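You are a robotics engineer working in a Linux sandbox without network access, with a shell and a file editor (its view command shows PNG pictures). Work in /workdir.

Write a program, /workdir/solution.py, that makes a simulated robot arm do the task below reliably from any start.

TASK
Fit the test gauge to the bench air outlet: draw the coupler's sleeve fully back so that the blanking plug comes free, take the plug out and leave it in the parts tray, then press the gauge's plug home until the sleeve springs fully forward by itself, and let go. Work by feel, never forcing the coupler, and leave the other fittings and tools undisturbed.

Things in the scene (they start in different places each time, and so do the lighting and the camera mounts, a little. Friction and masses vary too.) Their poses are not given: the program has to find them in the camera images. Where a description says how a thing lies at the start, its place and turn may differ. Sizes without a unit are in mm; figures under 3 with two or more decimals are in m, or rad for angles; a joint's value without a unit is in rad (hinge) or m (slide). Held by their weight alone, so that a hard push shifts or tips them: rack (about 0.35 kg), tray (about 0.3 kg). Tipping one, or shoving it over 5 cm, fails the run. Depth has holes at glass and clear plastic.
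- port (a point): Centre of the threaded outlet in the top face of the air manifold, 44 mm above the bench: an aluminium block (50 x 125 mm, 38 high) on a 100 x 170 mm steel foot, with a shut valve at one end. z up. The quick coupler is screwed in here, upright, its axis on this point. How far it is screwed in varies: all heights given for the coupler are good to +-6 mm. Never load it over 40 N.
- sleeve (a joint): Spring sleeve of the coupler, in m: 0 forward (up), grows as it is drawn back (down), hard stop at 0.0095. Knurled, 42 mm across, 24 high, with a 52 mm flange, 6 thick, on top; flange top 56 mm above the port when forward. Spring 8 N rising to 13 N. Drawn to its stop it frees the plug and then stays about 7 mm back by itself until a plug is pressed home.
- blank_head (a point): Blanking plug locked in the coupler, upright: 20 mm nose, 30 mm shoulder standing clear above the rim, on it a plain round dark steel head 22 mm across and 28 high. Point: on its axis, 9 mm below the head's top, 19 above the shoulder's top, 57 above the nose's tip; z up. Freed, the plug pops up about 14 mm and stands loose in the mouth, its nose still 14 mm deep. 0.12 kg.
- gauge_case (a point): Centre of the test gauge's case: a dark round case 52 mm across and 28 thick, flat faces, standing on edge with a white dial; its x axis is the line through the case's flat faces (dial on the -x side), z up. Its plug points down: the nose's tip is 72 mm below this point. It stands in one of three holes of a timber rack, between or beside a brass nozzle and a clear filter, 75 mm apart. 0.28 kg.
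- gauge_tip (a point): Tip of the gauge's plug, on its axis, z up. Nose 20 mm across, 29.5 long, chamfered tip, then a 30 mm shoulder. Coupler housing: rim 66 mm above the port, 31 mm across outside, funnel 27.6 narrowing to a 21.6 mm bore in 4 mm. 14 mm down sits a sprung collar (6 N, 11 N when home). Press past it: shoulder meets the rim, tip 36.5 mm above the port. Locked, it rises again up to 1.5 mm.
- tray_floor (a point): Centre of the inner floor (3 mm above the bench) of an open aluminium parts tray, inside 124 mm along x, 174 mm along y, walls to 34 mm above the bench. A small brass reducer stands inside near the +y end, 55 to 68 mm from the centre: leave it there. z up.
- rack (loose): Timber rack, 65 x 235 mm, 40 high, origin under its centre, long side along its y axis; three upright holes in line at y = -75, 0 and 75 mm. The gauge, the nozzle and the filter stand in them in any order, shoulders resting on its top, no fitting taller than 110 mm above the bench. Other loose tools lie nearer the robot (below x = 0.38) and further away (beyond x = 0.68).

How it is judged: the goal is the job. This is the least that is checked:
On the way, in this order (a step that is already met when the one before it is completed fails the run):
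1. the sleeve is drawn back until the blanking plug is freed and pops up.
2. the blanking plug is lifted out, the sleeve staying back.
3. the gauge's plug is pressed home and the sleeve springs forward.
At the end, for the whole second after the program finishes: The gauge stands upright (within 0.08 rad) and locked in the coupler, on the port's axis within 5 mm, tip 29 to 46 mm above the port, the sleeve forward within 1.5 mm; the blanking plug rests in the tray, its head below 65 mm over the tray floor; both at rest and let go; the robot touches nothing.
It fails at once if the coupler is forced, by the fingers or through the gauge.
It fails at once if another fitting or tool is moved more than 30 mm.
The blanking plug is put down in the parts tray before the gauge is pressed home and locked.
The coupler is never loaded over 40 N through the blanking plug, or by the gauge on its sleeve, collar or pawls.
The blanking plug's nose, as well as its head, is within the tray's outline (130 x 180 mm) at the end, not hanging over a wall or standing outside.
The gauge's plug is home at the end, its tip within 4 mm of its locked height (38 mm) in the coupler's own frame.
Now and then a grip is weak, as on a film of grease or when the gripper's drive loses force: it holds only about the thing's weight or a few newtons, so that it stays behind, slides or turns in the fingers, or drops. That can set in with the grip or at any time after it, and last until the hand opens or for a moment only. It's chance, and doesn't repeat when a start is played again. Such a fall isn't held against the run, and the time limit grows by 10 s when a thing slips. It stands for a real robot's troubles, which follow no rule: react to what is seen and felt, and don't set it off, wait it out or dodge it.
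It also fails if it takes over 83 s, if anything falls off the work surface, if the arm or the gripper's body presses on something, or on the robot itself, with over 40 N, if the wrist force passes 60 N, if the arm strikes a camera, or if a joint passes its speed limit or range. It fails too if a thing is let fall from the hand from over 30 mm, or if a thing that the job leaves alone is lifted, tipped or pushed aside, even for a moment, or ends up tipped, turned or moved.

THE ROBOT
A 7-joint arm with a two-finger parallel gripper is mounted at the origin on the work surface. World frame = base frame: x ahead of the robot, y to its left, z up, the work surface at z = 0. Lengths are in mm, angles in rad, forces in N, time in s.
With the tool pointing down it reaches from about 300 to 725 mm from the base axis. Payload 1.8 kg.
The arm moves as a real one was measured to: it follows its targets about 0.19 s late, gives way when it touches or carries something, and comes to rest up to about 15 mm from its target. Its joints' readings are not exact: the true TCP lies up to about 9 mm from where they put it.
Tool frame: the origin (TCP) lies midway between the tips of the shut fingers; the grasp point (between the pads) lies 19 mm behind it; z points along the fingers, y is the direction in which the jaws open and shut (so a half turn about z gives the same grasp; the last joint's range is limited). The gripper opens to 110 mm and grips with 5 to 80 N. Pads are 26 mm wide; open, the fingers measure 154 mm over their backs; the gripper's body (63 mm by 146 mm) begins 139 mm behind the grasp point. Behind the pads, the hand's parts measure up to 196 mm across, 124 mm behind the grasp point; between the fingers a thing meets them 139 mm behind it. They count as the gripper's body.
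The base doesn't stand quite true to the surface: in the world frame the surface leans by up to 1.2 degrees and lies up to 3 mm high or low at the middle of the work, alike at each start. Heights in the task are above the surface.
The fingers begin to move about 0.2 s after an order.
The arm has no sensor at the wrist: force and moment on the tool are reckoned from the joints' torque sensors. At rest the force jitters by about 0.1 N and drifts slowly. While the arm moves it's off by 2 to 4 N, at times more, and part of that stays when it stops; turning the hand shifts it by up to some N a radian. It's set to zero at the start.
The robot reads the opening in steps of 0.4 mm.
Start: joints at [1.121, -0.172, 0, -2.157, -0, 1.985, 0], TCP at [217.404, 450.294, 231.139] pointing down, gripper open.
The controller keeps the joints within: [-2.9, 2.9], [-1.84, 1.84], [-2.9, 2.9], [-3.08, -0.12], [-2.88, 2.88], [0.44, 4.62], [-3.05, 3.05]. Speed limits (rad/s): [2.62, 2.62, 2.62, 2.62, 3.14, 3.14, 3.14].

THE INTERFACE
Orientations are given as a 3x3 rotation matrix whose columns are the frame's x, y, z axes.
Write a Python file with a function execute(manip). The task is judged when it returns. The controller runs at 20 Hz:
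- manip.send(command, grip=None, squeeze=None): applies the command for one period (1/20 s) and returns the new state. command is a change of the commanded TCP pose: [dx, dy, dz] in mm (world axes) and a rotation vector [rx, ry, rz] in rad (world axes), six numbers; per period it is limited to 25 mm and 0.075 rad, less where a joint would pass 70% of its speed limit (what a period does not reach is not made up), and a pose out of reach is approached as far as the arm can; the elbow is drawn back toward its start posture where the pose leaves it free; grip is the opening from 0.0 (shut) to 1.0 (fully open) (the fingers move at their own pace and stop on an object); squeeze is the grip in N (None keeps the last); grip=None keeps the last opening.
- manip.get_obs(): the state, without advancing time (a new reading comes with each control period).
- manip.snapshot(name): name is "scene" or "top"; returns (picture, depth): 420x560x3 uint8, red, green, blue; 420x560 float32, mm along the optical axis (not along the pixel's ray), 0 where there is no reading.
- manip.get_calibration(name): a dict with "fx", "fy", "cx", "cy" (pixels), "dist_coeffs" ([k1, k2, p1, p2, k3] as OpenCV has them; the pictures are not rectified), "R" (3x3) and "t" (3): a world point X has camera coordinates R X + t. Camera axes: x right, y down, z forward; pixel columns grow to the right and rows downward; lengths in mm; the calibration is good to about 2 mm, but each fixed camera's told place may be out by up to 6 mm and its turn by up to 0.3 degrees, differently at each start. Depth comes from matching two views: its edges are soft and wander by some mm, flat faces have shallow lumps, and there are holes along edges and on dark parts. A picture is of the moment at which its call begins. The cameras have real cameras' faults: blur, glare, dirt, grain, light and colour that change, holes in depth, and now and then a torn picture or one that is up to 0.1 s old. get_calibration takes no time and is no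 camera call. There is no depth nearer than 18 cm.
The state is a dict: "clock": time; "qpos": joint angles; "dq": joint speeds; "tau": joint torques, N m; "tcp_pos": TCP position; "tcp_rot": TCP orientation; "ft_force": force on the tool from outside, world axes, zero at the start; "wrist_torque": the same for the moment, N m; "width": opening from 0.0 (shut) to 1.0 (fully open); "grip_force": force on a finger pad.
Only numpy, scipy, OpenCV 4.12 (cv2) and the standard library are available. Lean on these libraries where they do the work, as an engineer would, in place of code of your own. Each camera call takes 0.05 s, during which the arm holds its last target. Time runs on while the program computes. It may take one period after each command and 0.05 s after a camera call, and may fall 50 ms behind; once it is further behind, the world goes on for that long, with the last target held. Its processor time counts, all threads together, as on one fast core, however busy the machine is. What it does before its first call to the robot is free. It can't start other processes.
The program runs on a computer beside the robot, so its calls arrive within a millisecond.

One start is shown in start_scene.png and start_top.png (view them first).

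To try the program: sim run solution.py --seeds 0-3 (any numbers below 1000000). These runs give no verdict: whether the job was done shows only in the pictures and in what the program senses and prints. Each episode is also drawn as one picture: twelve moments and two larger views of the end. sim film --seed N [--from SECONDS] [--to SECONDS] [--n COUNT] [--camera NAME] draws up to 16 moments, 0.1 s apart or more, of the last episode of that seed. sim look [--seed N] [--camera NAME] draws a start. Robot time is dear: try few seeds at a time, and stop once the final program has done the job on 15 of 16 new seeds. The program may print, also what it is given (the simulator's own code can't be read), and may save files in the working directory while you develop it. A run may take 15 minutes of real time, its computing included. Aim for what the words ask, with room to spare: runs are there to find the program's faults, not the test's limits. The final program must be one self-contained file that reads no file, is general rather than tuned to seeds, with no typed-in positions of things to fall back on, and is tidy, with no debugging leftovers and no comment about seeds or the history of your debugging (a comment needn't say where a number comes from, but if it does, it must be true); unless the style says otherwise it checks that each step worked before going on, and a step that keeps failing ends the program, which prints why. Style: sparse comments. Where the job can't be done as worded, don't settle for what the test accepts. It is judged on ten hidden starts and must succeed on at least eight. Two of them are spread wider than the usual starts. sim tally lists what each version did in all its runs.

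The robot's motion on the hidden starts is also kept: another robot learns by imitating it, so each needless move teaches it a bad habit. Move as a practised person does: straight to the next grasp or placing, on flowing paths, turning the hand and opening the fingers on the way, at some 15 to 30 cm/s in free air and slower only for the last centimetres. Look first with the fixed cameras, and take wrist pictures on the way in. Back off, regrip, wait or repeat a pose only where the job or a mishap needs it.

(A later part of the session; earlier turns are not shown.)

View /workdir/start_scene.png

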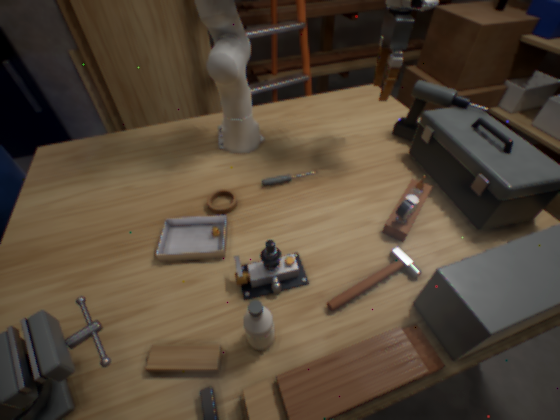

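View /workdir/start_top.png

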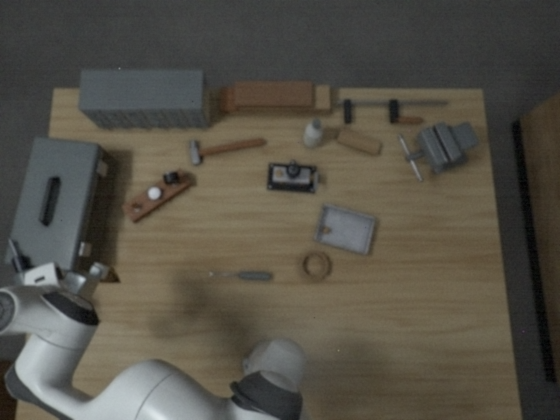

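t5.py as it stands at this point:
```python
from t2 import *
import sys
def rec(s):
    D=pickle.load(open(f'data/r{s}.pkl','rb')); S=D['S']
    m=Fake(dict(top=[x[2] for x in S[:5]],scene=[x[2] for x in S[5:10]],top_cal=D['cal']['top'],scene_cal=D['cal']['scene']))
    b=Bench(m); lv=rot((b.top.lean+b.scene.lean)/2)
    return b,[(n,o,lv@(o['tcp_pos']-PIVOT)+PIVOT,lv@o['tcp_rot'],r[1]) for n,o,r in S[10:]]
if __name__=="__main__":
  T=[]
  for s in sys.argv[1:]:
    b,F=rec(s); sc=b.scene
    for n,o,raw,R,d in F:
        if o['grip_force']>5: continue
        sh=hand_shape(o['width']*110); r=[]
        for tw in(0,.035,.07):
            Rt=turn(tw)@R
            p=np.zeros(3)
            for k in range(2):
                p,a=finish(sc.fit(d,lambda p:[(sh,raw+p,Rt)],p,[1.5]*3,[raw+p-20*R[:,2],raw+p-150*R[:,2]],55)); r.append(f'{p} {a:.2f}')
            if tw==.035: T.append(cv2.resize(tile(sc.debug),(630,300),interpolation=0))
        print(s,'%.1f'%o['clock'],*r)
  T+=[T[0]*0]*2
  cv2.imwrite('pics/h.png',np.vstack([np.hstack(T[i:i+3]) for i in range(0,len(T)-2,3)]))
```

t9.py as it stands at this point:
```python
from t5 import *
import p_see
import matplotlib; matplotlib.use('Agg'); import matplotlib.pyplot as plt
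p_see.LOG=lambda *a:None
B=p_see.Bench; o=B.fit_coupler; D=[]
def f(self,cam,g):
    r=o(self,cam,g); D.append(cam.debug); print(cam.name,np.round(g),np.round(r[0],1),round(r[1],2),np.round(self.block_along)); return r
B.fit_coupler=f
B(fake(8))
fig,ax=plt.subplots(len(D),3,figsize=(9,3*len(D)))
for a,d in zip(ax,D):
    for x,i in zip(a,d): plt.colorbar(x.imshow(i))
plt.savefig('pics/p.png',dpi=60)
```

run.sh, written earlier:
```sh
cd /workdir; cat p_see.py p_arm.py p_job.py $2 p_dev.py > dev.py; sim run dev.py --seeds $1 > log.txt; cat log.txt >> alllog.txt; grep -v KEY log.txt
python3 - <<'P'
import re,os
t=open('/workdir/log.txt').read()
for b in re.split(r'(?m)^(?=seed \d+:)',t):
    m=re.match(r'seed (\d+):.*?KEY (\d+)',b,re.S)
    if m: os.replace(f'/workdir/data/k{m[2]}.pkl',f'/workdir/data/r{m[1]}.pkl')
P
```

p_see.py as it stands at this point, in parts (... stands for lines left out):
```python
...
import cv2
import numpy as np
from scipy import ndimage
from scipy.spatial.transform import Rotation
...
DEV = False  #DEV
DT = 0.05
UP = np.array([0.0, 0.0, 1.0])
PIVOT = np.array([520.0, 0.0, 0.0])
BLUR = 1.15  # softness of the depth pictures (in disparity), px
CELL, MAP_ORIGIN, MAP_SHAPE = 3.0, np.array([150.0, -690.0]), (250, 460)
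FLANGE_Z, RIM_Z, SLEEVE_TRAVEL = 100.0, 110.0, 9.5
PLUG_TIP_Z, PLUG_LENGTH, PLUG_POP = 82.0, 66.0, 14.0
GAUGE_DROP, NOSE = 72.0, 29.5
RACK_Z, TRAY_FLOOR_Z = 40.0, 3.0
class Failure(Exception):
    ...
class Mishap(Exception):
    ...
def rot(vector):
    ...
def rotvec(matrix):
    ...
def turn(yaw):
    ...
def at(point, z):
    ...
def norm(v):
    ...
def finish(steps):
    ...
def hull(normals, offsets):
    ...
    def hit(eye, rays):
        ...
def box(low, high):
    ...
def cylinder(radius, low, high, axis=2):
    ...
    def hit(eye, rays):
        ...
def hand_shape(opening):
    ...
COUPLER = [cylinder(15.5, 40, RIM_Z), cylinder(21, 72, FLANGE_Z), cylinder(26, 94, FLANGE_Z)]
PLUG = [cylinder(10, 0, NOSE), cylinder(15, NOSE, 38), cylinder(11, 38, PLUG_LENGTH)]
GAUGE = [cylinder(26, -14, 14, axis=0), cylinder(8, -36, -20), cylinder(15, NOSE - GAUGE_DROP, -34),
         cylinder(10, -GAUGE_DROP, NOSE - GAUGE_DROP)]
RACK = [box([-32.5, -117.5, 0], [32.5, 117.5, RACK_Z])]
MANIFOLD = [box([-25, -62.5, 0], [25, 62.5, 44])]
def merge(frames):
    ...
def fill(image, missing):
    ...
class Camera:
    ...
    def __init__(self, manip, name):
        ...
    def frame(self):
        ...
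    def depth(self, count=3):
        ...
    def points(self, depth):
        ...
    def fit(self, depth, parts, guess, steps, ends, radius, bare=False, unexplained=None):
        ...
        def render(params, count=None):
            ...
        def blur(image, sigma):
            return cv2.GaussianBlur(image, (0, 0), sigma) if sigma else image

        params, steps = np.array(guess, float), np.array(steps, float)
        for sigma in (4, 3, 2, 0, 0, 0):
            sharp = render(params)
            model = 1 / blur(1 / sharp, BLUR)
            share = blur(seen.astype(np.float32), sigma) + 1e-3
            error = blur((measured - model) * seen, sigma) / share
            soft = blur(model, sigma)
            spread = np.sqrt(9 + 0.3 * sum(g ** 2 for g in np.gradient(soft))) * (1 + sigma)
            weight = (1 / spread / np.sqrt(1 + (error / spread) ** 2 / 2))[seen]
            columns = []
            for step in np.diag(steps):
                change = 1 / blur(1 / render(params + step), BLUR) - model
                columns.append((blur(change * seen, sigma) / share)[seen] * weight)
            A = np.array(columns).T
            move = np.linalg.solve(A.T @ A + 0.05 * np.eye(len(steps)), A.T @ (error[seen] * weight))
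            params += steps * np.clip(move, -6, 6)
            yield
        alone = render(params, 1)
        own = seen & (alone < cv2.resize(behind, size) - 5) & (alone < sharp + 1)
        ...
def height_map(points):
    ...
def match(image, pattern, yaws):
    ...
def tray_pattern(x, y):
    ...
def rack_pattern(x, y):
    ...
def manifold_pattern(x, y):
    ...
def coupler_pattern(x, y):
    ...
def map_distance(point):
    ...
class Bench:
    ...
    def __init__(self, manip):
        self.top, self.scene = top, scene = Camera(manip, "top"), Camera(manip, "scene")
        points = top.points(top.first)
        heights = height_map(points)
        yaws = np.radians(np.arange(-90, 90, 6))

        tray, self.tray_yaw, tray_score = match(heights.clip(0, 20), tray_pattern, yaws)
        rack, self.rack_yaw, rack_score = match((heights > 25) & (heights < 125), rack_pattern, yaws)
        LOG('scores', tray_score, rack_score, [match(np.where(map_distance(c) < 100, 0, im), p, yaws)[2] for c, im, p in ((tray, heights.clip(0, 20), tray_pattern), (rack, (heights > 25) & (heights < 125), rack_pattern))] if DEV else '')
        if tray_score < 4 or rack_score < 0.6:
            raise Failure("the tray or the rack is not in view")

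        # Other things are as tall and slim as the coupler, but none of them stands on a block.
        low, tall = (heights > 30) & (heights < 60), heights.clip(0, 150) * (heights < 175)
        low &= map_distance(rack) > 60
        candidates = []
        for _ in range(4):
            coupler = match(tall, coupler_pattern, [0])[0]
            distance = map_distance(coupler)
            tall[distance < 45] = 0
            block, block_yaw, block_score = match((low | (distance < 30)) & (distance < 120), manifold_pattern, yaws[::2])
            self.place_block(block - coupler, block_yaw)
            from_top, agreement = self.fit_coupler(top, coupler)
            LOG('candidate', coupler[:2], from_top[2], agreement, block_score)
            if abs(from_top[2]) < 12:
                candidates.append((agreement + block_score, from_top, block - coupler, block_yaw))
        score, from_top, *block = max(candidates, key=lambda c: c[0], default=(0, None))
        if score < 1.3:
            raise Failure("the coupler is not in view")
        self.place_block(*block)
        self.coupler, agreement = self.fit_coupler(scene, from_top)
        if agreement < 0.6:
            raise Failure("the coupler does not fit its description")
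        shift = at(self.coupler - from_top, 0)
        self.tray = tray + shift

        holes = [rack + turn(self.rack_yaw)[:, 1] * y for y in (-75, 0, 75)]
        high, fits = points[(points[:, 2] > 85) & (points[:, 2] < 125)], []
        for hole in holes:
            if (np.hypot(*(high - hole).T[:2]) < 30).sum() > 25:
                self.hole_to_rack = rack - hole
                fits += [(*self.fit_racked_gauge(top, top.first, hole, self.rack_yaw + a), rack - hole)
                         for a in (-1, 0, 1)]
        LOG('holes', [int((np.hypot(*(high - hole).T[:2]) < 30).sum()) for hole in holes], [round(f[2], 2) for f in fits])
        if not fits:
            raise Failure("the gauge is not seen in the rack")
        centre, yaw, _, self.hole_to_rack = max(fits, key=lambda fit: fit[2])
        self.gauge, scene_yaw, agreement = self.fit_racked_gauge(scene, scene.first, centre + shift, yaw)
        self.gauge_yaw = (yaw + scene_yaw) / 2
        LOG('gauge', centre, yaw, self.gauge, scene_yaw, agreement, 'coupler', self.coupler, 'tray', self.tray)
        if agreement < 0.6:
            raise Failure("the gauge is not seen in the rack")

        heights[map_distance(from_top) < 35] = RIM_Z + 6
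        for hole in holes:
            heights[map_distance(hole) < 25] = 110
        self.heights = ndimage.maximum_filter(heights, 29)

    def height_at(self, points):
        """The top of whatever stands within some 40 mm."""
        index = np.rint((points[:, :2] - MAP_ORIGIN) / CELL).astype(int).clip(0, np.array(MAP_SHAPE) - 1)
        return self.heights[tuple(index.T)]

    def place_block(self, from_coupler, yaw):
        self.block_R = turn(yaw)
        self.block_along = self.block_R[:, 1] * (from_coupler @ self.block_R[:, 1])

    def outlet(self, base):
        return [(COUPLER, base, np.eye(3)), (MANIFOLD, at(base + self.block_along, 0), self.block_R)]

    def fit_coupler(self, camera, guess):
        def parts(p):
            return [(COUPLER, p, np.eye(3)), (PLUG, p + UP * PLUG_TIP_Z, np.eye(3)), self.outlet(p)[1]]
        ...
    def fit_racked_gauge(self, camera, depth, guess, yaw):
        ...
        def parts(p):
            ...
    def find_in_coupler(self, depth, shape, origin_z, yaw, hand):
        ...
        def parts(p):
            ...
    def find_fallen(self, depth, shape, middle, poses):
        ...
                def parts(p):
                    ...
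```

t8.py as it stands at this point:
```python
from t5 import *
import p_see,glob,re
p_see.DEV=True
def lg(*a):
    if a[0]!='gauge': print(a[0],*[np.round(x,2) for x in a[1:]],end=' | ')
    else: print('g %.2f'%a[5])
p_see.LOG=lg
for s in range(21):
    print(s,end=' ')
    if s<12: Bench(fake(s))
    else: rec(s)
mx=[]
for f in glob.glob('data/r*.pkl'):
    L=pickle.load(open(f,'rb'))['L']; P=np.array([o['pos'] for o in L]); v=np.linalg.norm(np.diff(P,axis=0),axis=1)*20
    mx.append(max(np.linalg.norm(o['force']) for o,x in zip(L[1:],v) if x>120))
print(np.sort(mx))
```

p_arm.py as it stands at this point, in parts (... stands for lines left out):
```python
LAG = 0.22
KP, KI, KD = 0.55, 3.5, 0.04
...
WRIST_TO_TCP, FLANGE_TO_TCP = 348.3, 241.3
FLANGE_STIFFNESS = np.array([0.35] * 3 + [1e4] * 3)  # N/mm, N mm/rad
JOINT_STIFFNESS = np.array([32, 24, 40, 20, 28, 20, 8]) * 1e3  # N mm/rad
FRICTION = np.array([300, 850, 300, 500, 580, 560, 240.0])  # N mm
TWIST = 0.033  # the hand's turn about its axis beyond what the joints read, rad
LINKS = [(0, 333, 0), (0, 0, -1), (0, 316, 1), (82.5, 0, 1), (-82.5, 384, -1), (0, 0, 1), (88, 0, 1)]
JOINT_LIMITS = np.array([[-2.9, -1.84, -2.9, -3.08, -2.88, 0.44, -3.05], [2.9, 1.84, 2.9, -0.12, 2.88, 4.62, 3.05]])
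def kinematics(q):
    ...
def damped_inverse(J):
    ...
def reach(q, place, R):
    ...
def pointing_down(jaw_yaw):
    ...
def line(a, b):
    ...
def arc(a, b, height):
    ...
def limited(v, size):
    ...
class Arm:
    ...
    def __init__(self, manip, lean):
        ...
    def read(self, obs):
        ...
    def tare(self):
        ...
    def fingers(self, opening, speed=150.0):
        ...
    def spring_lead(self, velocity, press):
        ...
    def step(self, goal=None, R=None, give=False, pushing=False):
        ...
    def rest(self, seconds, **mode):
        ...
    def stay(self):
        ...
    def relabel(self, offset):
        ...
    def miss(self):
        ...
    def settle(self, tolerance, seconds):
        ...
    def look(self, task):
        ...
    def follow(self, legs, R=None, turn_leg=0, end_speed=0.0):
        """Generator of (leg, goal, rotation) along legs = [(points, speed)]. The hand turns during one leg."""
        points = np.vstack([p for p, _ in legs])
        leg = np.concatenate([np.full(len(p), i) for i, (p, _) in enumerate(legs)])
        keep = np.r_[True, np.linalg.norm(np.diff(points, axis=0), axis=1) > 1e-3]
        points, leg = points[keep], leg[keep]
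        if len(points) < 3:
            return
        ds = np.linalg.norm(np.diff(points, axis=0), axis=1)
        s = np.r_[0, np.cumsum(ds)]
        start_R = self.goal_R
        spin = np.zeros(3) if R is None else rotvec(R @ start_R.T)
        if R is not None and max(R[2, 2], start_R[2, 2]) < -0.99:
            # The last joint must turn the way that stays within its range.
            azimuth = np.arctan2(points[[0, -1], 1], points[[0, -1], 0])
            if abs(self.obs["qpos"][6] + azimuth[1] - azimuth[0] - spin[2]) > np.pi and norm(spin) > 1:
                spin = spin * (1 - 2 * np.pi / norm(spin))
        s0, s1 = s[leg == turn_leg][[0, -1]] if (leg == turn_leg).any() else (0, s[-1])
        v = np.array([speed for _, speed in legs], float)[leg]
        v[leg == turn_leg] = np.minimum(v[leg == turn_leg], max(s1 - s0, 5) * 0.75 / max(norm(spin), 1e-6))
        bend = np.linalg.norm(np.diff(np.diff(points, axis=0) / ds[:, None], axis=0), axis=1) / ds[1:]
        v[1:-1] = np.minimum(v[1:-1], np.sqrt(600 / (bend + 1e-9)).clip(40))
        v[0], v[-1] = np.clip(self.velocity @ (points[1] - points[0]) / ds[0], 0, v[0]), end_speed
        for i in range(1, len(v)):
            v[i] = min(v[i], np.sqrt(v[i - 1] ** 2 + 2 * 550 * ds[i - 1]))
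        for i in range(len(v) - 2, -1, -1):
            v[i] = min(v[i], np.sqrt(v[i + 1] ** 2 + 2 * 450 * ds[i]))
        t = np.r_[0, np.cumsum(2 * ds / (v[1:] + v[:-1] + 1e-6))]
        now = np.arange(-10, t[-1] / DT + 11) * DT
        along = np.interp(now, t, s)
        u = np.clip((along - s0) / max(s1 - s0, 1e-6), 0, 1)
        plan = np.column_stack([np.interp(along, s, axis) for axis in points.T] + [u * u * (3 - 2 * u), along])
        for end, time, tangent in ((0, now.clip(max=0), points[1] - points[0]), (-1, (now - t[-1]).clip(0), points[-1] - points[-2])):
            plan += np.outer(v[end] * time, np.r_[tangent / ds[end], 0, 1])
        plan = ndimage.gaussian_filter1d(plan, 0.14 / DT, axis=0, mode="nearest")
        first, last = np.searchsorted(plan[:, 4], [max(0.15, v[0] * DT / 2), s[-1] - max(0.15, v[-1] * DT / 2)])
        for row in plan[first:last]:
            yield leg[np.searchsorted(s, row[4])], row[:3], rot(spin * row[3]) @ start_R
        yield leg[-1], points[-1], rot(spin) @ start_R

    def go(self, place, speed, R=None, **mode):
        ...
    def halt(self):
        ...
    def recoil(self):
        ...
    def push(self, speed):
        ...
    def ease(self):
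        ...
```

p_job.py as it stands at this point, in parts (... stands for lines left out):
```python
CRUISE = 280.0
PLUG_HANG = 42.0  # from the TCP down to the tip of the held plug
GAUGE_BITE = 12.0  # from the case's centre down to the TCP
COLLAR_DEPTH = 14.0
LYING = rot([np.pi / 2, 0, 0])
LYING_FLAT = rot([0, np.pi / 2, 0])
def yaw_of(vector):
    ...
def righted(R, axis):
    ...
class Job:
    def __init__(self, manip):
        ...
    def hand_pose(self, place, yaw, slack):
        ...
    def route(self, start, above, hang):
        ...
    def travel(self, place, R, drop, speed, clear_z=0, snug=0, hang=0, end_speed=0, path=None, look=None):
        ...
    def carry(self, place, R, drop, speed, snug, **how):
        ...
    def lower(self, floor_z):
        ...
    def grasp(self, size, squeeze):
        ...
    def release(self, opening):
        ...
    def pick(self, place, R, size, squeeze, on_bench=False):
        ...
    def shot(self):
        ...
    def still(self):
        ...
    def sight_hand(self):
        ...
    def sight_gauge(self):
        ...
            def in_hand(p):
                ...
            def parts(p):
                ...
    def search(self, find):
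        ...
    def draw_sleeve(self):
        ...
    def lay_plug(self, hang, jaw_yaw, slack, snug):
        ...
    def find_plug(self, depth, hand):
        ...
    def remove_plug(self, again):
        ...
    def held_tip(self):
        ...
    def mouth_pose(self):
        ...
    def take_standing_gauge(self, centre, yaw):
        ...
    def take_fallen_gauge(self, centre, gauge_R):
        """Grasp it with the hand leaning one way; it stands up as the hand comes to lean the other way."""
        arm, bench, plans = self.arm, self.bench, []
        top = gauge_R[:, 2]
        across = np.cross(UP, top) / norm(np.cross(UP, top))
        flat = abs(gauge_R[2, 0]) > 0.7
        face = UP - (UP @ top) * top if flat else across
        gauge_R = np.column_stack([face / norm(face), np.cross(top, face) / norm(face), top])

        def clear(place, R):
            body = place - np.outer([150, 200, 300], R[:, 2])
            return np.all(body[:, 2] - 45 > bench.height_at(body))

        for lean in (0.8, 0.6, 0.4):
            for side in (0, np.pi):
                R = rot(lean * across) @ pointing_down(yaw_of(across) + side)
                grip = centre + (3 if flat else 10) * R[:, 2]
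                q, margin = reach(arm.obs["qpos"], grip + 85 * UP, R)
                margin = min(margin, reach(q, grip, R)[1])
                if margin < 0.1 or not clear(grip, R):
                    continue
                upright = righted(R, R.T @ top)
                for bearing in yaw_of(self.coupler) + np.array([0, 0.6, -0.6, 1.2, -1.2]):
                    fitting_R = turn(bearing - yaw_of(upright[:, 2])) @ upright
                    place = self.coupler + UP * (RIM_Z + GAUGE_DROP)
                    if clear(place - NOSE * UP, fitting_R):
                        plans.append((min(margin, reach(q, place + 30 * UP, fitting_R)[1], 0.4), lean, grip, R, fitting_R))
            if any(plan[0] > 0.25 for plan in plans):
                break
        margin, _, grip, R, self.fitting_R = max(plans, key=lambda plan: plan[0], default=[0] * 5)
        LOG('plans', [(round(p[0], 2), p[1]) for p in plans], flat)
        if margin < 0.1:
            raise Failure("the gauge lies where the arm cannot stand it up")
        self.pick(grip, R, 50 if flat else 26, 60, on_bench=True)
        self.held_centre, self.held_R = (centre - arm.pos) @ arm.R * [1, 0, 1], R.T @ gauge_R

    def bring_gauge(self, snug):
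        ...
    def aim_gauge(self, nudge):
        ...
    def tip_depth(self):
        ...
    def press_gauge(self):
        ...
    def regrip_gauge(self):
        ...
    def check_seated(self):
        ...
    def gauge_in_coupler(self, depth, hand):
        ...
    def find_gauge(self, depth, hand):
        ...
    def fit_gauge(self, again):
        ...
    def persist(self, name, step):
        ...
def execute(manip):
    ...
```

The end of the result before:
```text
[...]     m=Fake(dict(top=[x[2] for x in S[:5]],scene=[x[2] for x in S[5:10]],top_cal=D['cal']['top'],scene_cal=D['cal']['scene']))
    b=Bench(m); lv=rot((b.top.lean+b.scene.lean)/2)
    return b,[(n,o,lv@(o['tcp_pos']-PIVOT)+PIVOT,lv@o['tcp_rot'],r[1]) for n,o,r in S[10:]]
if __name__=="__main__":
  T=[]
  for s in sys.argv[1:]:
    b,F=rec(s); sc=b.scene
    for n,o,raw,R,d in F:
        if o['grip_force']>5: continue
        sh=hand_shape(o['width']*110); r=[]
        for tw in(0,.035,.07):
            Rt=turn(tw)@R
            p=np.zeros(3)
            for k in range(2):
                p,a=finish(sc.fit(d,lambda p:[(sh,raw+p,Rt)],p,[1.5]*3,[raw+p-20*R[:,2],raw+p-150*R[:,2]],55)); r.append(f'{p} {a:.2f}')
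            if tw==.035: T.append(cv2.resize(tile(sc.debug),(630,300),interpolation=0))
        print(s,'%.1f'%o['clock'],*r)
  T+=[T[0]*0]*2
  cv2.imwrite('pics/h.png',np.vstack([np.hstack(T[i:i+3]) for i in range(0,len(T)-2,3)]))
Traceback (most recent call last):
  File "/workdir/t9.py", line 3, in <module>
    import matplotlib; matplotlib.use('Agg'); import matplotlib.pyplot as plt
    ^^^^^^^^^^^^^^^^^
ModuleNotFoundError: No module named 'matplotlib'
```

```bash
cd /workdir && grep -n "def tile" -A8 t*.py | head -14; cat > t9.py <<'P'
from t5 import *
import p_see
p_see.LOG=lambda *a:None
B=p_see.Bench; o=B.fit_coupler; D=[]
def f(self,cam,g):
    r=o(self,cam,g); D.append(cam.debug); print(cam.name,np.round(g),np.round(r[0],1),round(r[1],2),np.round(self.block_along)); return r
B.fit_coupler=f
B(fake(8))
cv2.imwrite('pics/p.png',np.vstack([cv2.resize(tile(d),(630,210),interpolation=0) for d in D]))
P
python3 t9.py
```

View /workdir/pics/p.png

```text
t2.py:3:def tile(dbg):
t2.py-4-    a,b,e=dbg; lo=np.nanmin(b)
t2.py-5-    f=lambda x:cv2.applyColorMap(np.nan_to_num((x-lo)*1.3+10).clip(0,255).astype(np.uint8),cv2.COLORMAP_TURBO)
t2.py-6-    im=np.hstack([f(a),f(b),cv2.applyColorMap((e*40+128).clip(0,255).astype(np.uint8),cv2.COLORMAP_JET)])
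t2.py-7-    return cv2.resize(im,(450,150),interpolation=cv2.INTER_NEAREST)
t2.py-8-if __name__=="__main__":
t2.py-9-  rows=[]
t2.py-10-  for s in range(12):
t2.py-11-    t=time.time(); b=Bench(fake(s)); print(s,time.time()-t); rows.append(np.hstack([tile(d) for d in b.dbg]))
top [ 735. -138.    0.] [ 725.9 -136.9    8.7] 0.89 [24.  0.  0.]
top [636. 546.   0.] [618.1 548.3  39.9] 0.52 [15.  0.  0.]
top [ 519. -297.    0.] [ 518.8 -295.8   -1.8] 0.14 [0. 3. 0.]
top [ 642. -534.    0.] [ 650.6 -543.4   41.3] 0.47 [-16.  11.   0.]
scene [ 726. -137.    9.] [ 740.2 -137.7   12. ] 0.88 [24.  0.  0.]
```

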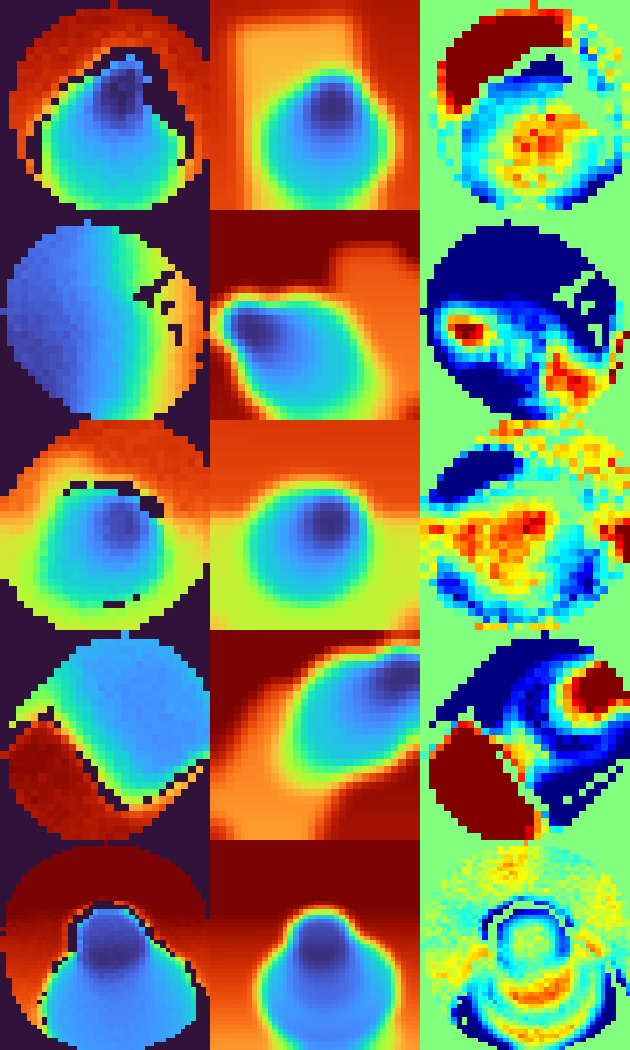

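```bash
cd /workdir && python3 - <<'P'
s=open('p_see.py').read()
s=s.replace("""            params += steps * np.clip(move, -6, 6)
            yield
        alone = render(params, 1)
""","""            rendered, params = params, params + steps * np.clip(move, -6, 6)
            yield
        alone = render(rendered, 1)
""")
s=s.replace("""            if abs(from_top[2]) < 12:
                candidates.append((agreement + block_score, from_top, block - coupler, block_yaw))""","""            if abs(from_top[2]) < 18 and agreement > 0.55:
                candidates.append((block_score, from_top, block - coupler, block_yaw))""")
s=s.replace("if score < 1.3:","if score < 0.62:").replace("tray_score < 4 or","tray_score < 6 or")
s=s.replace("'coupler', self.coupler, 'tray', self.tray)","'coupler', self.coupler, 'tray', self.tray)")
open('p_see.py','w').write(s)
P
sed -i "s/else: print('g %.2f'%a\[5\])/else: print('g %.2f'%a[5],np.round(a[7]))/" t8.py
python3 t8.py 2>&1 | sed 's/scores[^|]*|//; s/holes.*| g/g/; s/candidate//g'
```

```text
0   [660.  -3.] -7.12 0.85 0.88 |  [ 759. -156.] 8.09 0.81 0.43 |  [687. 549.] 38.04 0.54 0.41 |  [621. 543.] 31.1 0.58 0.43 | g 0.93 [651.  -3.  -5.]
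1   [759. -75.] 9.33 0.85 0.52 |  [ 546. -423.] -1.13 0.85 0.74 |  [ 633. -519.] 28.49 0.13 0.57 |  [ 699. -501.] 33.65 0.46 0.46 | g 0.90 [ 548. -428.   -4.]
2   [ 744. -141.] 9.18 0.85 0.56 |  [663. 549.] 33.93 0.48 0.42 |  [612. -18.] -1.09 0.94 0.88 |  [ 648. -531.] 26.78 0.26 0.45 | g 0.94 [600. -12.   0.]
3   [ 747. -168.] 12.52 0.83 0.48 |  [666. 549.] 34.26 0.5 0.42 |  [ 513. -417.] 2.1 0.94 0.88 |  [297. 549.] 13.13 0.21 0.42 | g 0.94 [ 514. -411.    4.]
4   [ 750. -144.] 8.4 0.78 0.49 |  [630. -69.] -3.33 0.92 0.83 |  [603. 540.] 30.16 0.58 0.41 |  [684. 549.] 36.66 0.52 0.41 | g 0.93 [628. -67.  -4.]
5   [ 756. -153.] 9.76 0.82 0.51 |  [609. 384.] 5.72 0.9 0.76 |  [621. 549.] 38.64 0.57 0.42 |  [681. 549.] 37.88 0.49 0.42 | g 0.95 [604. 382.   3.]
6   [ 744. -150.] 9.4 0.79 0.59 |  [531. 384.] -4.33 0.88 0.73 |  [ 582. -309.] -18.37 0.43 0.49 |  [ 642. -537.] 35.93 0.45 0.51 | g 0.94 [531. 387.  -7.]
7   [ 759. -135.] 10.12 0.77 0.47 |  [624. 549.] 35.08 0.61 0.42 |  [429.  51.] -1.18 0.93 0.86 |  [ 537. -480.] -27.32 0.4 0.51 | g 0.93 [431.  55.  -3.]
8   [ 735. -138.] 8.72 0.89 0.46 |  [636. 546.] 39.93 0.54 0.42 |  [ 519. -297.] -1.77 0.83 0.8 |  [ 642. -534.] 41.26 0.49 0.44 | g 0.95 [ 526. -293.   -3.]
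9   [759. -90.] 10.83 0.81 0.48 |  [444. -75.] -2.47 0.94 0.86 |  [ 651. -534.] 37.39 0.57 0.44 |  [ 714. -507.] 36.07 0.45 0.47 | g 0.93 [432. -74.  -5.]
10   [534. -84.] 3.8 0.93 0.82 |  [ 759. -114.] 9.77 0.83 0.42 |  [597. 549.] 32.36 0.48 0.41 |  [672. 549.] 36.73 0.45 0.41 | g 0.91 [535. -81.   4.]
11   [ 744. -135.] 10.77 0.77 0.55 |  [ 495. -345.] -0.86 0.93 0.82 |  [609. 549.] 34.04 0.58 0.42 |  [ 630. -534.] 16.33 0.2 0.43 | g 0.89 [ 494. -343.    2.]
12   [600. 108.] -3.85 0.92 0.85 |  [ 759. -174.] 9.56 0.75 0.45 |  [645. 549.] 36.19 0.53 0.42 |  [ 528. -264.] -16.1 0.5 0.51 | g 0.94 [599. 103.  -3.]
13   [ 759. -132.] 7.68 0.84 0.49 |  [564. -84.] 0.32 0.94 0.8 |  [627. 549.] 35.04 0.6 0.42 |  [678. 546.] 34.02 0.5 0.48 | g 0.94 [554. -86.  -2.]
14   [ 732. -180.] 4.0 0.9 0.48 |  [ 411. -363.] -5.71 0.95 0.87 |  [ 636. -528.] 32.62 0.36 0.43 |  [ 699. -504.] 34.19 0.51 0.46 | g 0.94 [ 413. -359.   -5.]
15   [ 459. -357.] 1.66 0.91 0.86 |  [615. 549.] 34.16 0.57 0.42 |  [495. 138.] -27.18 0.45 0.53 |  [ 648. -534.] 37.04 0.47 0.44 | g 0.94 [ 458. -356.    2.]
16   [594. -54.] 3.26 0.9 0.88 |  [ 759. -171.] 11.08 0.74 0.45 |  [ 633. -537.] 36.23 0.35 0.55 |  [ 699. -516.] 34.06 0.48 0.44 | g 0.93 [597. -46.   2.]
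17   [ 759. -123.] 8.8 0.79 0.5 |  [ 474. -384.] -9.98 0.88 0.87 |  [612. 546.] 36.99 0.55 0.42 |  [ 633. -528.] 36.7 0.63 0.44 | g 0.91 [ 485. -386.   -8.]
18   [ 741. -126.] 9.31 0.89 0.58 |  [ 570. -393.] -7.24 0.94 0.82 |  [ 645. -528.] 35.96 0.51 0.48 |  [ 708. -507.] 34.77 0.52 0.47 | g 0.93 [ 570. -391.   -7.]
19   [ 594. -348.] 0.12 0.83 0.78 |  [ 651. -525.] 35.86 0.42 0.46 |  [ 714. -504.] 33.53 0.51 0.49 |  [651. 549.] 33.06 0.43 0.42 | g 0.91 [ 581. -354.   -2.]
20   [ 759. -132.] 8.34 0.87 0.51 |  [ 612. -342.] -0.39 0.89 0.82 |  [651. 543.] 33.3 0.49 0.44 |  [ 642. -540.] 37.83 0.39 0.46 | g 0.90 [ 606. -335.    2.]
[ 4.35  4.42  4.42  4.57  4.66  5.15  5.18  5.3   5.3   5.69  6.52  6.54  6.58  6.75  6.76  7.23  7.4   7.66  8.31 11.42 14.48]
```

```bash
cd /workdir && python3 - <<'P'
s=open('p_see.py').read()
a=s.index("        # Other things are as tall and slim"); b=s.index("        self.coupler, agreement = self.fit_coupler(scene, from_top)")
new='''        # Other things are as tall and slim as the coupler, but none of them stands on a block.
        low = (heights > 30) & (heights < 60) & (map_distance(rack) > 60)
        tall, posts = heights.clip(0, 150) * (heights < 175), []
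        for _ in range(6):
            post = match(tall, coupler_pattern, [0])[0]
            distance = map_distance(post)
            tall[distance < 45] = 0
            posts.append((post, *match((low | (distance < 30)) & (distance < 120), manifold_pattern, yaws[::2])))
        LOG('posts', [round(p[3], 2) for p in posts])
        for post, block, block_yaw, score in sorted(posts, key=lambda p: -p[3]):
            self.block_R = turn(block_yaw)
            self.block_along = self.block_R[:, 1] * ((block - post) @ self.block_R[:, 1])
            from_top, agreement = self.fit_coupler(top, post)
            if score > 0.62 and agreement > 0.6 and abs(from_top[2]) < 18:
                break
        else:
            raise Failure("the coupler is not in view")
'''
s=s[:a]+new+s[b:]
a=s.index("    def place_block"); b=s.index("    def outlet")
s=s[:a]+s[b:]
open('p_see.py','w').write(s)
P
python3 t8.py 2>&1 | sed 's/scores[^|]*|//; s/holes.*| g/g/; s/candidate//g'; python3 - <<'P'
from t5 import *
import p_see,time
p_see.LOG=lambda *a:None; p_see.DEV=False
m=fake(3); t=time.process_time(); p_see.Bench(m); print(time.process_time()-t)
P
```

```text
0  posts [0.88 0.43 0.41 0.43 0.47 0.45] | g 0.93 [651.  -3.  -5.]
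1  posts [0.52 0.74 0.57 0.46 0.49 0.49] | g 0.90 [ 548. -428.   -4.]
2  posts [0.56 0.42 0.88 0.45 0.44 0.52] | g 0.94 [600. -12.   0.]
3  posts [0.48 0.42 0.88 0.42 0.45 0.46] | g 0.94 [ 514. -411.    4.]
4  posts [0.49 0.83 0.41 0.41 0.49 0.43] | g 0.93 [628. -67.  -4.]
5  posts [0.51 0.76 0.42 0.42 0.45 0.48] | g 0.95 [604. 382.   3.]
6  posts [0.59 0.73 0.49 0.51 0.47 0.49] | g 0.94 [531. 387.  -7.]
7  posts [0.47 0.42 0.86 0.51 0.52 0.49] | g 0.93 [431.  55.  -3.]
8  posts [0.46 0.42 0.8  0.44 0.45 0.46] | g 0.95 [ 526. -293.   -3.]
9  posts [0.48 0.86 0.44 0.47 0.51 0.42] | g 0.93 [432. -74.  -5.]
10  posts [0.82 0.42 0.41 0.41 0.42 0.44] | g 0.91 [535. -81.   4.]
11  posts [0.55 0.82 0.42 0.43 0.45 0.46] | g 0.89 [ 494. -343.    2.]
12  posts [0.85 0.45 0.42 0.51 0.44 0.5 ] | g 0.94 [599. 103.  -3.]
13  posts [0.49 0.8  0.42 0.48 0.48 0.45] | g 0.94 [554. -86.  -2.]
14  posts [0.48 0.87 0.43 0.46 0.47 0.55] | g 0.94 [ 413. -359.   -5.]
15  posts [0.86 0.42 0.53 0.44 0.48 0.48] | g 0.94 [ 458. -356.    2.]
16  posts [0.88 0.45 0.55 0.44 0.41 0.46] | g 0.93 [597. -46.   2.]
17  posts [0.5  0.87 0.42 0.44 0.44 0.46] | g 0.91 [ 485. -386.   -8.]
18  posts [0.58 0.82 0.48 0.47 0.48 0.42] | g 0.93 [ 570. -391.   -7.]
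19  posts [0.78 0.46 0.49 0.42 0.53 0.5 ] | g 0.91 [ 581. -354.   -2.]
20  posts [0.51 0.82 0.44 0.46 0.45 0.45] | g 0.90 [ 606. -335.    2.]
[ 4.35  4.42  4.42  4.57  4.66  5.15  5.18  5.3   5.3   5.69  6.52  6.54  6.58  6.75  6.76  7.23  7.4   7.66  8.31 11.42 14.48]
0.6281108980000001
```

```bash
cd /workdir && bash run.sh 21-22; cat inj.py; cat i_gd.py i_gs.py
```

```text
seed 21: ran (26.88 s, 0.28 s of it while the program computed)
  peaks (forces smoothed over 0.04 s; joint_speed as a share of its limit): {'wrist_N': 19.97, 'joint_speed': 0.26}
  printed:
    0.57 scores 10.52 0.94 
    0.67 posts [0.57, 0.83, 0.44, 0.44, 0.43, 0.42]
    0.73 holes [0, 0, 121] [0.94, 0.94, 0.74]
    0.73 gauge [ 511.57 -244.48   82.5 ] -0.48 [ 504.93 -252.18   82.5 ] -0.38 0.95 coupler [470.43 284.99   1.28] tray [595.39  36.56   0.  ]
    3.33 hand [-5.81  2.29 -2.63] 0.92 [0. 0. 0.]
    3.83 near [-0.55 -0.49 20.47] 48.53
    5.28 sleeve -1.62 -11.73 [-3.31 -1.67 20.01] [ -0.19  -0.48 -11.73]
    5.68 eased [-0.25 -0.32 -8.54] [ 0.3   0.03 -0.21]
    7.28 grasp 19.04 25.0 [470.33 284.88 139.54] [-0.85 -0.19  0.37]
    7.28 felt [-0.15  0.   -0.27]
    11.18 tray [1.43 0.66 0.08] [-0.79 -0.11  5.23] 19.04
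    14.48 hand [-2.08  3.88 -4.09] 0.84 [-5.81  2.29 -1.4 ]
    15.18 at pick [-0.27  0.13  2.3 ]
    16.38 grasp 25.76 49.98 [ 505.1  -252.03   70.97] [-1.35 -0.55  4.28]
    20.78 held [-6.28  3.21 -2.63 -0.99 -0.44 -0.01] 0.92 [ 0.36 -0.97  1.23]
    21.18 over rim [ 0.33 -0.02 -8.14] -14.14
    23.33 locked 26.97 [-1.99 -1.15 18.55] [0.22 0.33]
    23.68 eased 24.76 [ 1.82 -0.08 -2.35]
    25.53 in coupler? [ 0.86 -0.58 -6.69 -0.03] 0.95
    The gauge is fitted and the plug is in the tray.
seed 22: ran (28.62 s, 0.28 s of it while the program computed)
  peaks (forces smoothed over 0.04 s; joint_speed as a share of its limit): {'wrist_N': 19.08, 'joint_speed': 0.26}
  printed:
    0.57 scores 10.91 0.93 
    0.66 posts [0.52, 0.77, 0.44, 0.42, 0.43, 0.5]
    0.66 holes [133, 0, 0] [0.86, 0.87, 0.78]
    0.72 gauge [ 525.32 -382.51   82.5 ] 0.24 [ 523.84 -375.49   82.5 ] 0.43 0.95 coupler [569.23 370.48   0.45] tray [538.49 119.07   0.  ]
    3.37 hand [-6.3   3.98 -5.69] 0.9 [0. 0. 0.]
    3.97 near [-0.58  1.06 24.32] 42.56
    5.52 sleeve -1.4 -12.06 [-1.64 -0.25 20.04] [ -1.95   1.41 -12.06]
    5.97 eased [-1.7   1.48 -8.71] [-0.05  0.    1.37]
    7.57 grasp 18.67 24.95 [568.8  369.92 138.78] [-0.03 -0.65 -1.99]
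    7.57 felt [-0.69  0.17 -0.34]
    11.42 tray [ 1.55  0.18 -0.25] [-0.78  0.39  4.52] 17.17
    15.72 hand [-3.01  8.47 -5.17] 0.93 [-6.3   3.98 -4.13]
    16.62 at pick [0.77 1.25 1.94]
    17.37 grasp 25.38 49.93 [ 523.48 -375.54   70.79] [-0.51  0.07  4.01]
    22.37 held [-7.78  6.33 -6.77  0.53 -1.88  0.  ] 0.88 [ 0.3  -2.74  2.65]
    22.92 over rim [-0.25  0.74 -8.86] -14.86
    25.07 locked 25.03 [-2.29 -0.7  19.59] [-0.22 -0.87]
    25.42 eased 22.65 [-0.39 -0.26 -4.13]
    27.27 in coupler? [ 0.13  0.66 -4.16 -0.  ] 0.91
    The gauge is fitted and the plug is in the tray.
seed 21 drawn, picture: /workdir/pics/film_47_21.png
seed 22 drawn, picture: /workdir/pics/film_47_22.png
2 run

_INJ = {}
def inject(kind):
    """dev only: let go of a thing at a chosen moment"""
    step = Arm.step
    st = dict(n=0, t=None, done=False, was=False)
    def s(self, *a, **k):
        held = self.held_width is not None
        if held and not st['was']: st['n'] += 1; st['t'] = self.clock
        st['was'] = held
        which, delay = kind
        if held and not st['done'] and st['n'] == which and self.clock > st['t'] + delay:
            st['done'] = True; send = self.manip.send; m = self.manip; cnt = [0]; w = self.width
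            class P:
                def __getattr__(s, n): return getattr(m, n)
                def send(s, c, grip=None, squeeze=None):
                    cnt[0] += 1
                    return send(c, grip=(w + 6) / 110 if cnt[0] < (22 if delay < .3 else 7) else grip, squeeze=squeeze)
            self.manip = P()
            print('INJECT', self.clock)
        step(self, *a, **k)
    Arm.step = s

_INJ = {}
def inject(kind):
    """dev only: let go of a thing at a chosen moment"""
    step = Arm.step
    st = dict(n=0, t=None, done=False, was=False)
    def s(self, *a, **k):
        held = self.held_width is not None
        if held and not st['was']: st['n'] += 1; st['t'] = self.clock
        st['was'] = held
        which, delay = kind
        if held and not st['done'] and st['n'] == which and self.clock > st['t'] + delay:
            st['done'] = True; send = self.manip.send; m = self.manip; cnt = [0]; w = self.width
            class P:
                def __getattr__(s, n): return getattr(m, n)
                def send(s, c, grip=None, squeeze=None):
                    cnt[0] += 1
                    return send(c, grip=(w + 6) / 110 if cnt[0] < (22 if delay < .3 else 7) else grip, squeeze=squeeze)
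            self.manip = P()
            print('INJECT', self.clock)
        step(self, *a, **k)
    Arm.step = s
inject((2,1.75))

_INJ = {}
def inject(kind):
    """dev only: let go of a thing at a chosen moment"""
    step = Arm.step
    st = dict(n=0, t=None, done=False, was=False)
    def s(self, *a, **k):
        held = self.held_width is not None
        if held and not st['was']: st['n'] += 1; st['t'] = self.clock
        st['was'] = held
        which, delay = kind
        if held and not st['done'] and st['n'] == which and self.clock > st['t'] + delay:
            st['done'] = True; send = self.manip.send; m = self.manip; cnt = [0]; w = self.width
            class P:
                def __getattr__(s, n): return getattr(m, n)
                def send(s, c, grip=None, squeeze=None):
                    cnt[0] += 1
                    return send(c, grip=(w + 6) / 110 if cnt[0] < (22 if delay < .3 else 7) else grip, squeeze=squeeze)
            self.manip = P()
            print('INJECT', self.clock)
        step(self, *a, **k)
    Arm.step = s
inject((2,0.95))
```

```bash
cd /workdir && (cat inj.py; echo "inject((2,2.2))") > i_gf.py && bash run.sh 22-23 i_gf.py | grep -v "fallen?"
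```

```text
seed 22: ran (29.76 s, 0.21 s of it while the program computed)
  peaks (forces smoothed over 0.04 s; joint_speed as a share of its limit): {'wrist_N': 19.67, 'joint_speed': 0.26}
  printed:
    0.57 scores 10.91 0.93 
    0.66 posts [0.52, 0.77, 0.44, 0.42, 0.43, 0.5]
    0.71 holes [133, 0, 0] [0.86, 0.87, 0.78]
    0.71 gauge [ 525.32 -382.51   82.5 ] 0.24 [ 523.84 -375.49   82.5 ] 0.43 0.95 coupler [569.23 370.48   0.45] tray [538.49 119.07   0.  ]
    3.36 hand [-6.39  4.07 -5.03] 0.91 [0. 0. 0.]
    3.96 near [-0.55  0.99 24.37] 42.56
    5.51 sleeve -0.77 -11.3 [-1.93 -0.31 19.95] [ -1.65   1.2  -11.3 ]
    5.96 eased [-1.52  1.36 -8.05] [-0.1  -0.29  0.94]
    7.56 grasp 18.67 24.97 [568.84 369.97 138.73] [-0.09 -0.82 -1.99]
    7.56 felt [-0.63  0.16 -0.28]
    11.56 tray [ 1.87 -0.01 -3.12] [-0.19  0.3   3.83] 18.67
    15.86 hand [-3.29  8.87 -5.39] 0.92 [-6.39  4.07 -4.23]
    16.76 at pick [0.78 1.28 1.97]
    17.51 grasp 27.25 9.23 [ 523.35 -375.54   70.7 ] [-0.41  0.03  0.48]
    The grip is weak: taking it anew.
    18.51 grasp 25.38 50.0 [ 523.34 -375.15   69.84] [-0.34  0.74  1.84]
    23.51 held [-7.5   6.14 -6.1   1.52 -1.09 -0.01] 0.9 [ 0.41 -2.3   1.88]
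    24.06 over rim [-0.45  0.6  -8.81] -14.81
    26.26 locked 26.67 [-1.82 -0.81 19.4 ] [-0.69 -0.65]
    26.61 eased 24.24 [-0.3  -0.09 -3.08]
    28.46 in coupler? [ 0.08  0.37 -4.51 -0.02] 0.92
    The gauge is fitted and the plug is in the tray.
seed 23: ran (50.16 s, 1.81 s of it while the program computed)
  peaks (forces smoothed over 0.04 s; joint_speed as a share of its limit): {'wrist_N': 22.1, 'joint_speed': 0.43}
  printed:
    0.57 scores 10.36 0.95 
    0.68 posts [0.51, 0.83, 0.45, 0.46, 0.46, 0.41]
    0.72 holes [0, 0, 117] [0.8, 0.93, 0.93]
    0.72 gauge [462.11 426.12  82.5 ] 0.18 [459.06 431.93  82.5 ] 0.16 0.93 coupler [652.78  -0.23  -2.79] tray [ 469.72 -188.73    0.  ]
    4.38 hand [-4.07  6.38 -4.38] 0.94 [0. 0. 0.]
    4.92 near [ 0.06  0.67 24.71] 45.54
    6.53 sleeve -1.34 -11.9 [-3.    0.35 21.31] [ -0.26  -0.13 -11.9 ]
    6.92 eased [-0.03 -0.14 -8.72] [ 0.08 -0.41  0.48]
    8.47 grasp 19.04 24.92 [652.16  -0.26 134.87] [-0.32  0.02 -0.07]
    8.47 felt [-0.29 -0.55  0.35]
    12.43 tray [ 1.27 -0.87 -2.43] [-0.53  0.1   3.28] 19.04
    16.82 hand [-7.44  4.69 -6.17] 0.91 [-4.07  6.38 -2.98]
    17.62 at pick [ 0.2  -0.25  2.22]
    18.38 grasp 25.76 49.99 [459.49 431.36  70.89] [-0.67 -0.28  2.27]
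    INJECT 20.625
    Fitting the gauge: it slipped out of the fingers.
    23.07 in rack? [-3.76  1.12  0.  ] 0.09
    23.07 in coupler? [-32.79  26.99 -38.28   0.27] 0.04
    23.51 fallen 0.78 None
    26.31 in rack? [-5.93  1.07  0.  ] 0.1
    26.31 in coupler? [-36.57  32.81 -41.31   0.59] 0.04
    26.73 fallen 0.92 (array([599.25, 127.95,  27.55]), array([ 0.29, -0.92,  0.26]), array([ 0.61, -0.03, -0.79]))
    26.83 plans [(-1.0, 0.4), (np.float64(-2.07), 0.4), (0.4, 0.4), (np.float64(-2.2), 0.4), (0.4, 0.4), (-1.0, 0.4), (0.4, 0.4), (0.4, 0.4), (0.4, 0.4), (0.4, 0.4)] True
    29.58 hand [-3.68  5.49 -3.45] 0.71 [-4.07  6.38 -2.98]
    30.78 at pick [-0.01  1.31  1.95]
    31.78 grasp 28.37 55.96 [598.14 130.96  36.01] [-0.78 -1.19  4.98]
    Fitting the gauge: the fingers did not close on it.
    34.28 in rack? [-5.71  0.89  0.  ] 0.09
    34.28 in coupler? [-29.88  23.06 -37.38   0.13] 0.05
    34.71 fallen 0.94 (array([598.89, 130.5 ,  27.46]), array([ 0.41, -0.87,  0.27]), array([ 0.62,  0.06, -0.78]))
    34.82 plans [(np.float64(0.34), 0.4), (np.float64(-2.06), 0.4), (0.4, 0.4), (np.float64(-2.16), 0.4), (0.4, 0.4), (-1.0, 0.4), (0.4, 0.4), (0.4, 0.4), (0.4, 0.4), (0.4, 0.4)] True
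    36.12 hand [-4.49  5.93  0.19] 0.67 [-3.68  5.49 -3.45]
    37.32 at pick [-0.62 -0.59  1.87]
    38.47 grasp 45.54 58.75 [600.45 133.32  26.98] [ 1.44  0.36 -0.6 ]
    42.22 held [-7.72  7.71 -6.5  -2.64 -2.8   0.03  0.01] 0.68 [ 5.1  -1.01 -0.65]
    42.57 held [-8.59  8.88 -7.48 -3.24 -0.12  0.08  0.02] 0.62 [ 6.73 -0.49 -1.15]
    42.92 held [-9.61  9.64 -5.16 -3.14  0.44  0.06  0.04] 0.65 [ 5.7  -0.44 -3.65]
    43.27 held [-10.97   9.23  -9.97  -5.69  -0.83   0.03  -0.01] 0.63 [10.02 -1.56 -1.32]
    43.32 over rim [-0.14  0.02 -1.22] -7.22
    46.32 locked 29.2 [-3.46 -0.02 18.66] [25.71 -0.03]
    46.92 eased 26.84 [2.84 0.12 1.15]
    48.77 in coupler? [-0.27  0.43 -6.42  0.75] 0.92
    The gauge is fitted and the plug is in the tray.
seed 22 drawn, picture: /workdir/pics/film_49_22.png
seed 23 drawn, picture: /workdir/pics/film_49_23.png
2 run
```

View /workdir/pics/film_49_23.png

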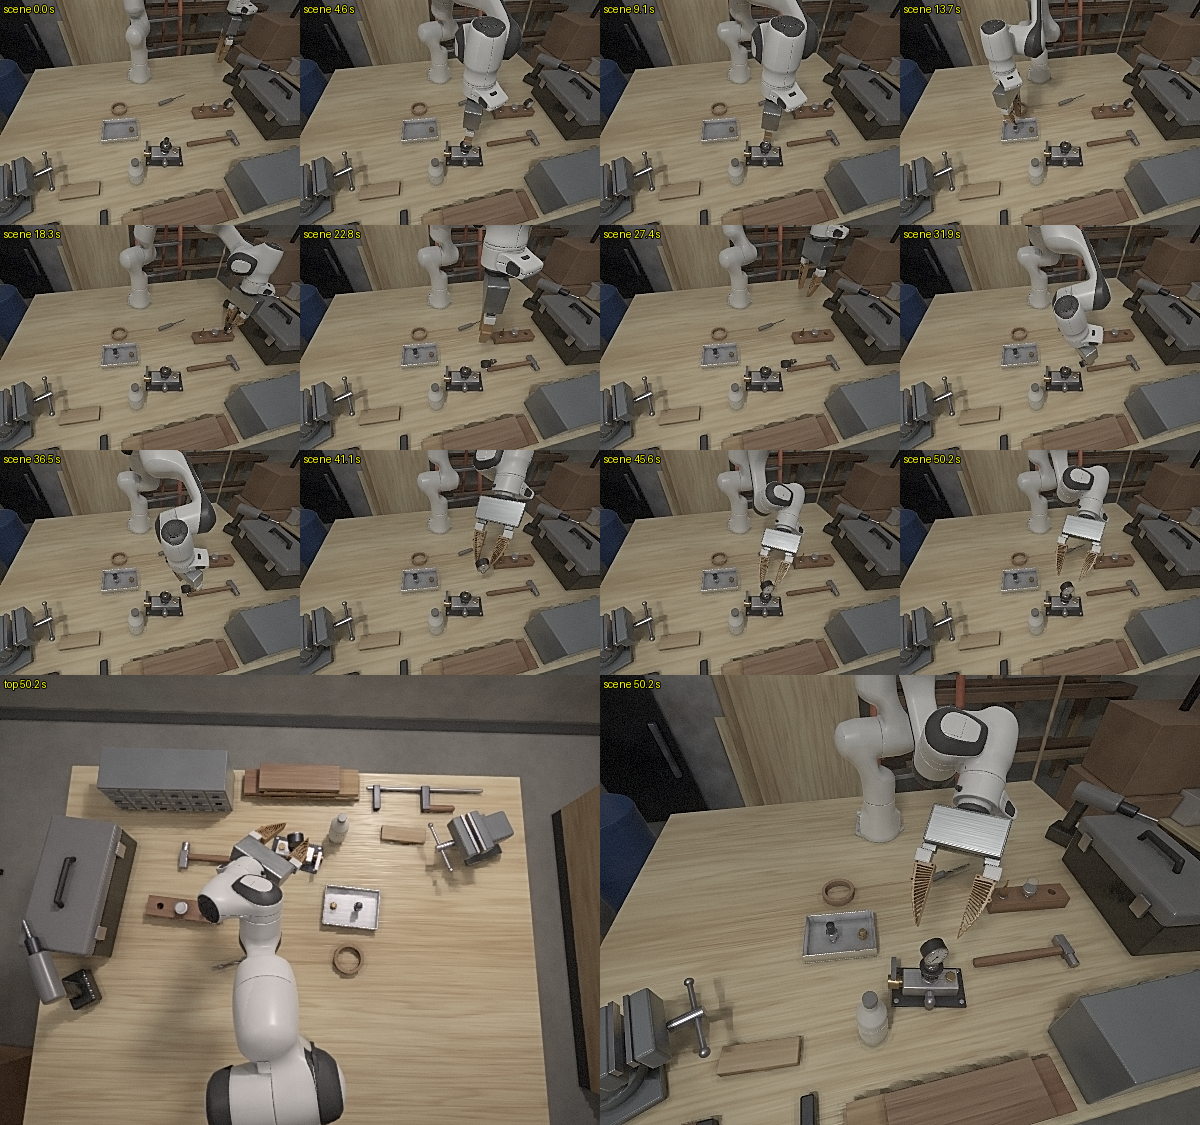

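```bash
cd /workdir && cat > build.py <<'P'
import re
src=''.join(open(f).read() for f in('p_see.py','p_arm.py','p_job.py'))
out=[l for l in src.split('\n') if not(l.strip().startswith('LOG(') or '#DEV' in l)]
s='\n'.join(out)
s=re.sub(r'(?<!\n)\n\n(# -{20,})',r'\n\n\n\1',s)
open('solution.py','w').write(s.rstrip()+'\n')
P
python3 - <<'P'
def sub(f,a,b):
    s=open(f).read(); assert s.count(a)==1,(f,a); open(f,'w').write(s.replace(a,b))
sub('p_arm.py',"""        for end, time, tangent in ((0, now.clip(max=0), points[1] - points[0]), (-1, (now - t[-1]).clip(0), points[-1] - points[-2])):
            plan += np.outer(v[end] * time, np.r_[tangent / ds[end], 0, 1])
""","""        for end, time in ((0, now.clip(max=0)), (-1, (now - t[-1]).clip(0))):
            plan += np.outer(v[end] * time, np.r_[tangents[end], 0, 1])
""")
sub('p_arm.py',"""        s = np.r_[0, np.cumsum(ds)]
""","""        s, tangents = np.r_[0, np.cumsum(ds)], np.diff(points, axis=0) / ds[:, None]
""")
sub('p_arm.py',"np.diff(np.diff(points, axis=0) / ds[:, None], axis=0)","np.diff(tangents, axis=0)")
sub('p_arm.py',"self.velocity @ (points[1] - points[0]) / ds[0]","self.velocity @ tangents[0]")
sub('p_job.py',"""                        plans.append((min(margin, reach(q, place + 30 * UP, fitting_R)[1], 0.4), lean, grip, R, fitting_R))
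""","""                        least = min(margin, reach(q, place + 30 * UP, fitting_R)[1], 0.4)
                        plans.append((least, grip, R, fitting_R))
""")
sub('p_job.py',"margin, _, grip, R, self.fitting_R = max(plans, key=lambda plan: plan[0], default=[0] * 5)","margin, grip, R, self.fitting_R = max(plans, key=lambda plan: plan[0], default=[0] * 4)")
sub('p_job.py',"[(round(p[0], 2), p[1]) for p in plans]","[round(p[0], 2) for p in plans]")
P
python3 build.py; python3 -m py_compile solution.py; awk 'length>120{print FILENAME":"NR": "length}' solution.py; wc -l solution.py; grep -n "LOG\|DEV\|debug\|seed" solution.py; python3 -m pyflakes solution.py 2>&1 | head
python3 - <<'P'
import ast,collections,re
s=open('/workdir/solution.py').read(); t=ast.parse(s)
for n in ast.walk(t):
    if isinstance(n,ast.FunctionDef):
        st={x.id for x in ast.walk(n) if isinstance(x,ast.Name) and isinstance(x.ctx,ast.Store)}|{a.arg for a in n.args.args}
        ld={x.id for x in ast.walk(n) if isinstance(x,ast.Name) and isinstance(x.ctx,ast.Load)}
        if st-ld-{'_'}: print(n.name,st-ld)
c=collections.Counter(re.findall(r'\w+',s))
names={n.name for n in ast.walk(t) if isinstance(n,(ast.FunctionDef,ast.ClassDef))}|{x.id for x in ast.walk(t) if isinstance(x,ast.Name) and x.id.isupper()}|{x.attr for x in ast.walk(t) if isinstance(x,ast.Attribute) and isinstance(x.ctx,ast.Store)}
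print([n for n in names if c[n]<2])
P
grep -n "#" solution.py
```

```text
1153 solution.py
['execute']
16:BLUR = 1.15  # softness of the depth pictures (in disparity), px
62:# ---------------------------------------------------------------- shapes
63:# A shape maps an eye point and rays (3 x n) in its own frame to the depth of each hit.
105:# Origins: the coupler's on the bench, the plug's at its tip, the gauge's in the case's centre.
114:# ---------------------------------------------------------------- cameras
150:        # The bench's height error is put down half to the depth's scale, half to the camera's place.
224:# ---------------------------------------------------------------- finding things
287:        # Other things are as tall and slim as the coupler, but none of them stands on a block.
388:# ---------------------------------------------------------------- the arm
392:# The arm behaves like a spring at the flange plus one at each joint, against the joints' friction.
394:FLANGE_STIFFNESS = np.array([0.35] * 3 + [1e4] * 3)  # N/mm, N mm/rad
395:JOINT_STIFFNESS = np.array([32, 24, 40, 20, 28, 20, 8]) * 1e3  # N mm/rad
396:FRICTION = np.array([300, 850, 300, 500, 580, 560, 240.0])  # N mm
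397:TWIST = 0.033  # the hand's turn about its axis beyond what the joints read, rad
455:        # What must be added to the joints' idea of the TCP; offset glides toward seen_offset.
466:        self.task = None  # a generator that is advanced once a period
476:            # With the hand upright, the moment about the wrist is the steadier measure of side load.
495:        rates = inverse @ velocity + 2 * (dq - inverse @ J @ dq)  # the elbow drifts by itself
587:            # The last joint must turn the way that stays within its range.
642:# ---------------------------------------------------------------- the job
645:PLUG_HANG = 42.0  # from the TCP down to the tip of the held plug
646:GAUGE_BITE = 12.0  # from the case's centre down to the TCP
666:        # With the jaws along the camera's line of sight, the camera sees what they cannot feel.
669:        self.grip = None  # size, squeeze and place of the last grasp
670:        self.held_centre = self.held_R = self.fitting_R = None  # the gauge in the hand, the hand at the coupler
673:    # ------------------------------------------------------------ moving
791:    # ------------------------------------------------------------ looking
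819:        # Held by its flat faces it can turn only about the jaws' axis; by its rim, also about its own.
857:    # ------------------------------------------------------------ sleeve and plug
951:    # ------------------------------------------------------------ gauge
1127:    # ------------------------------------------------------------ the whole
```

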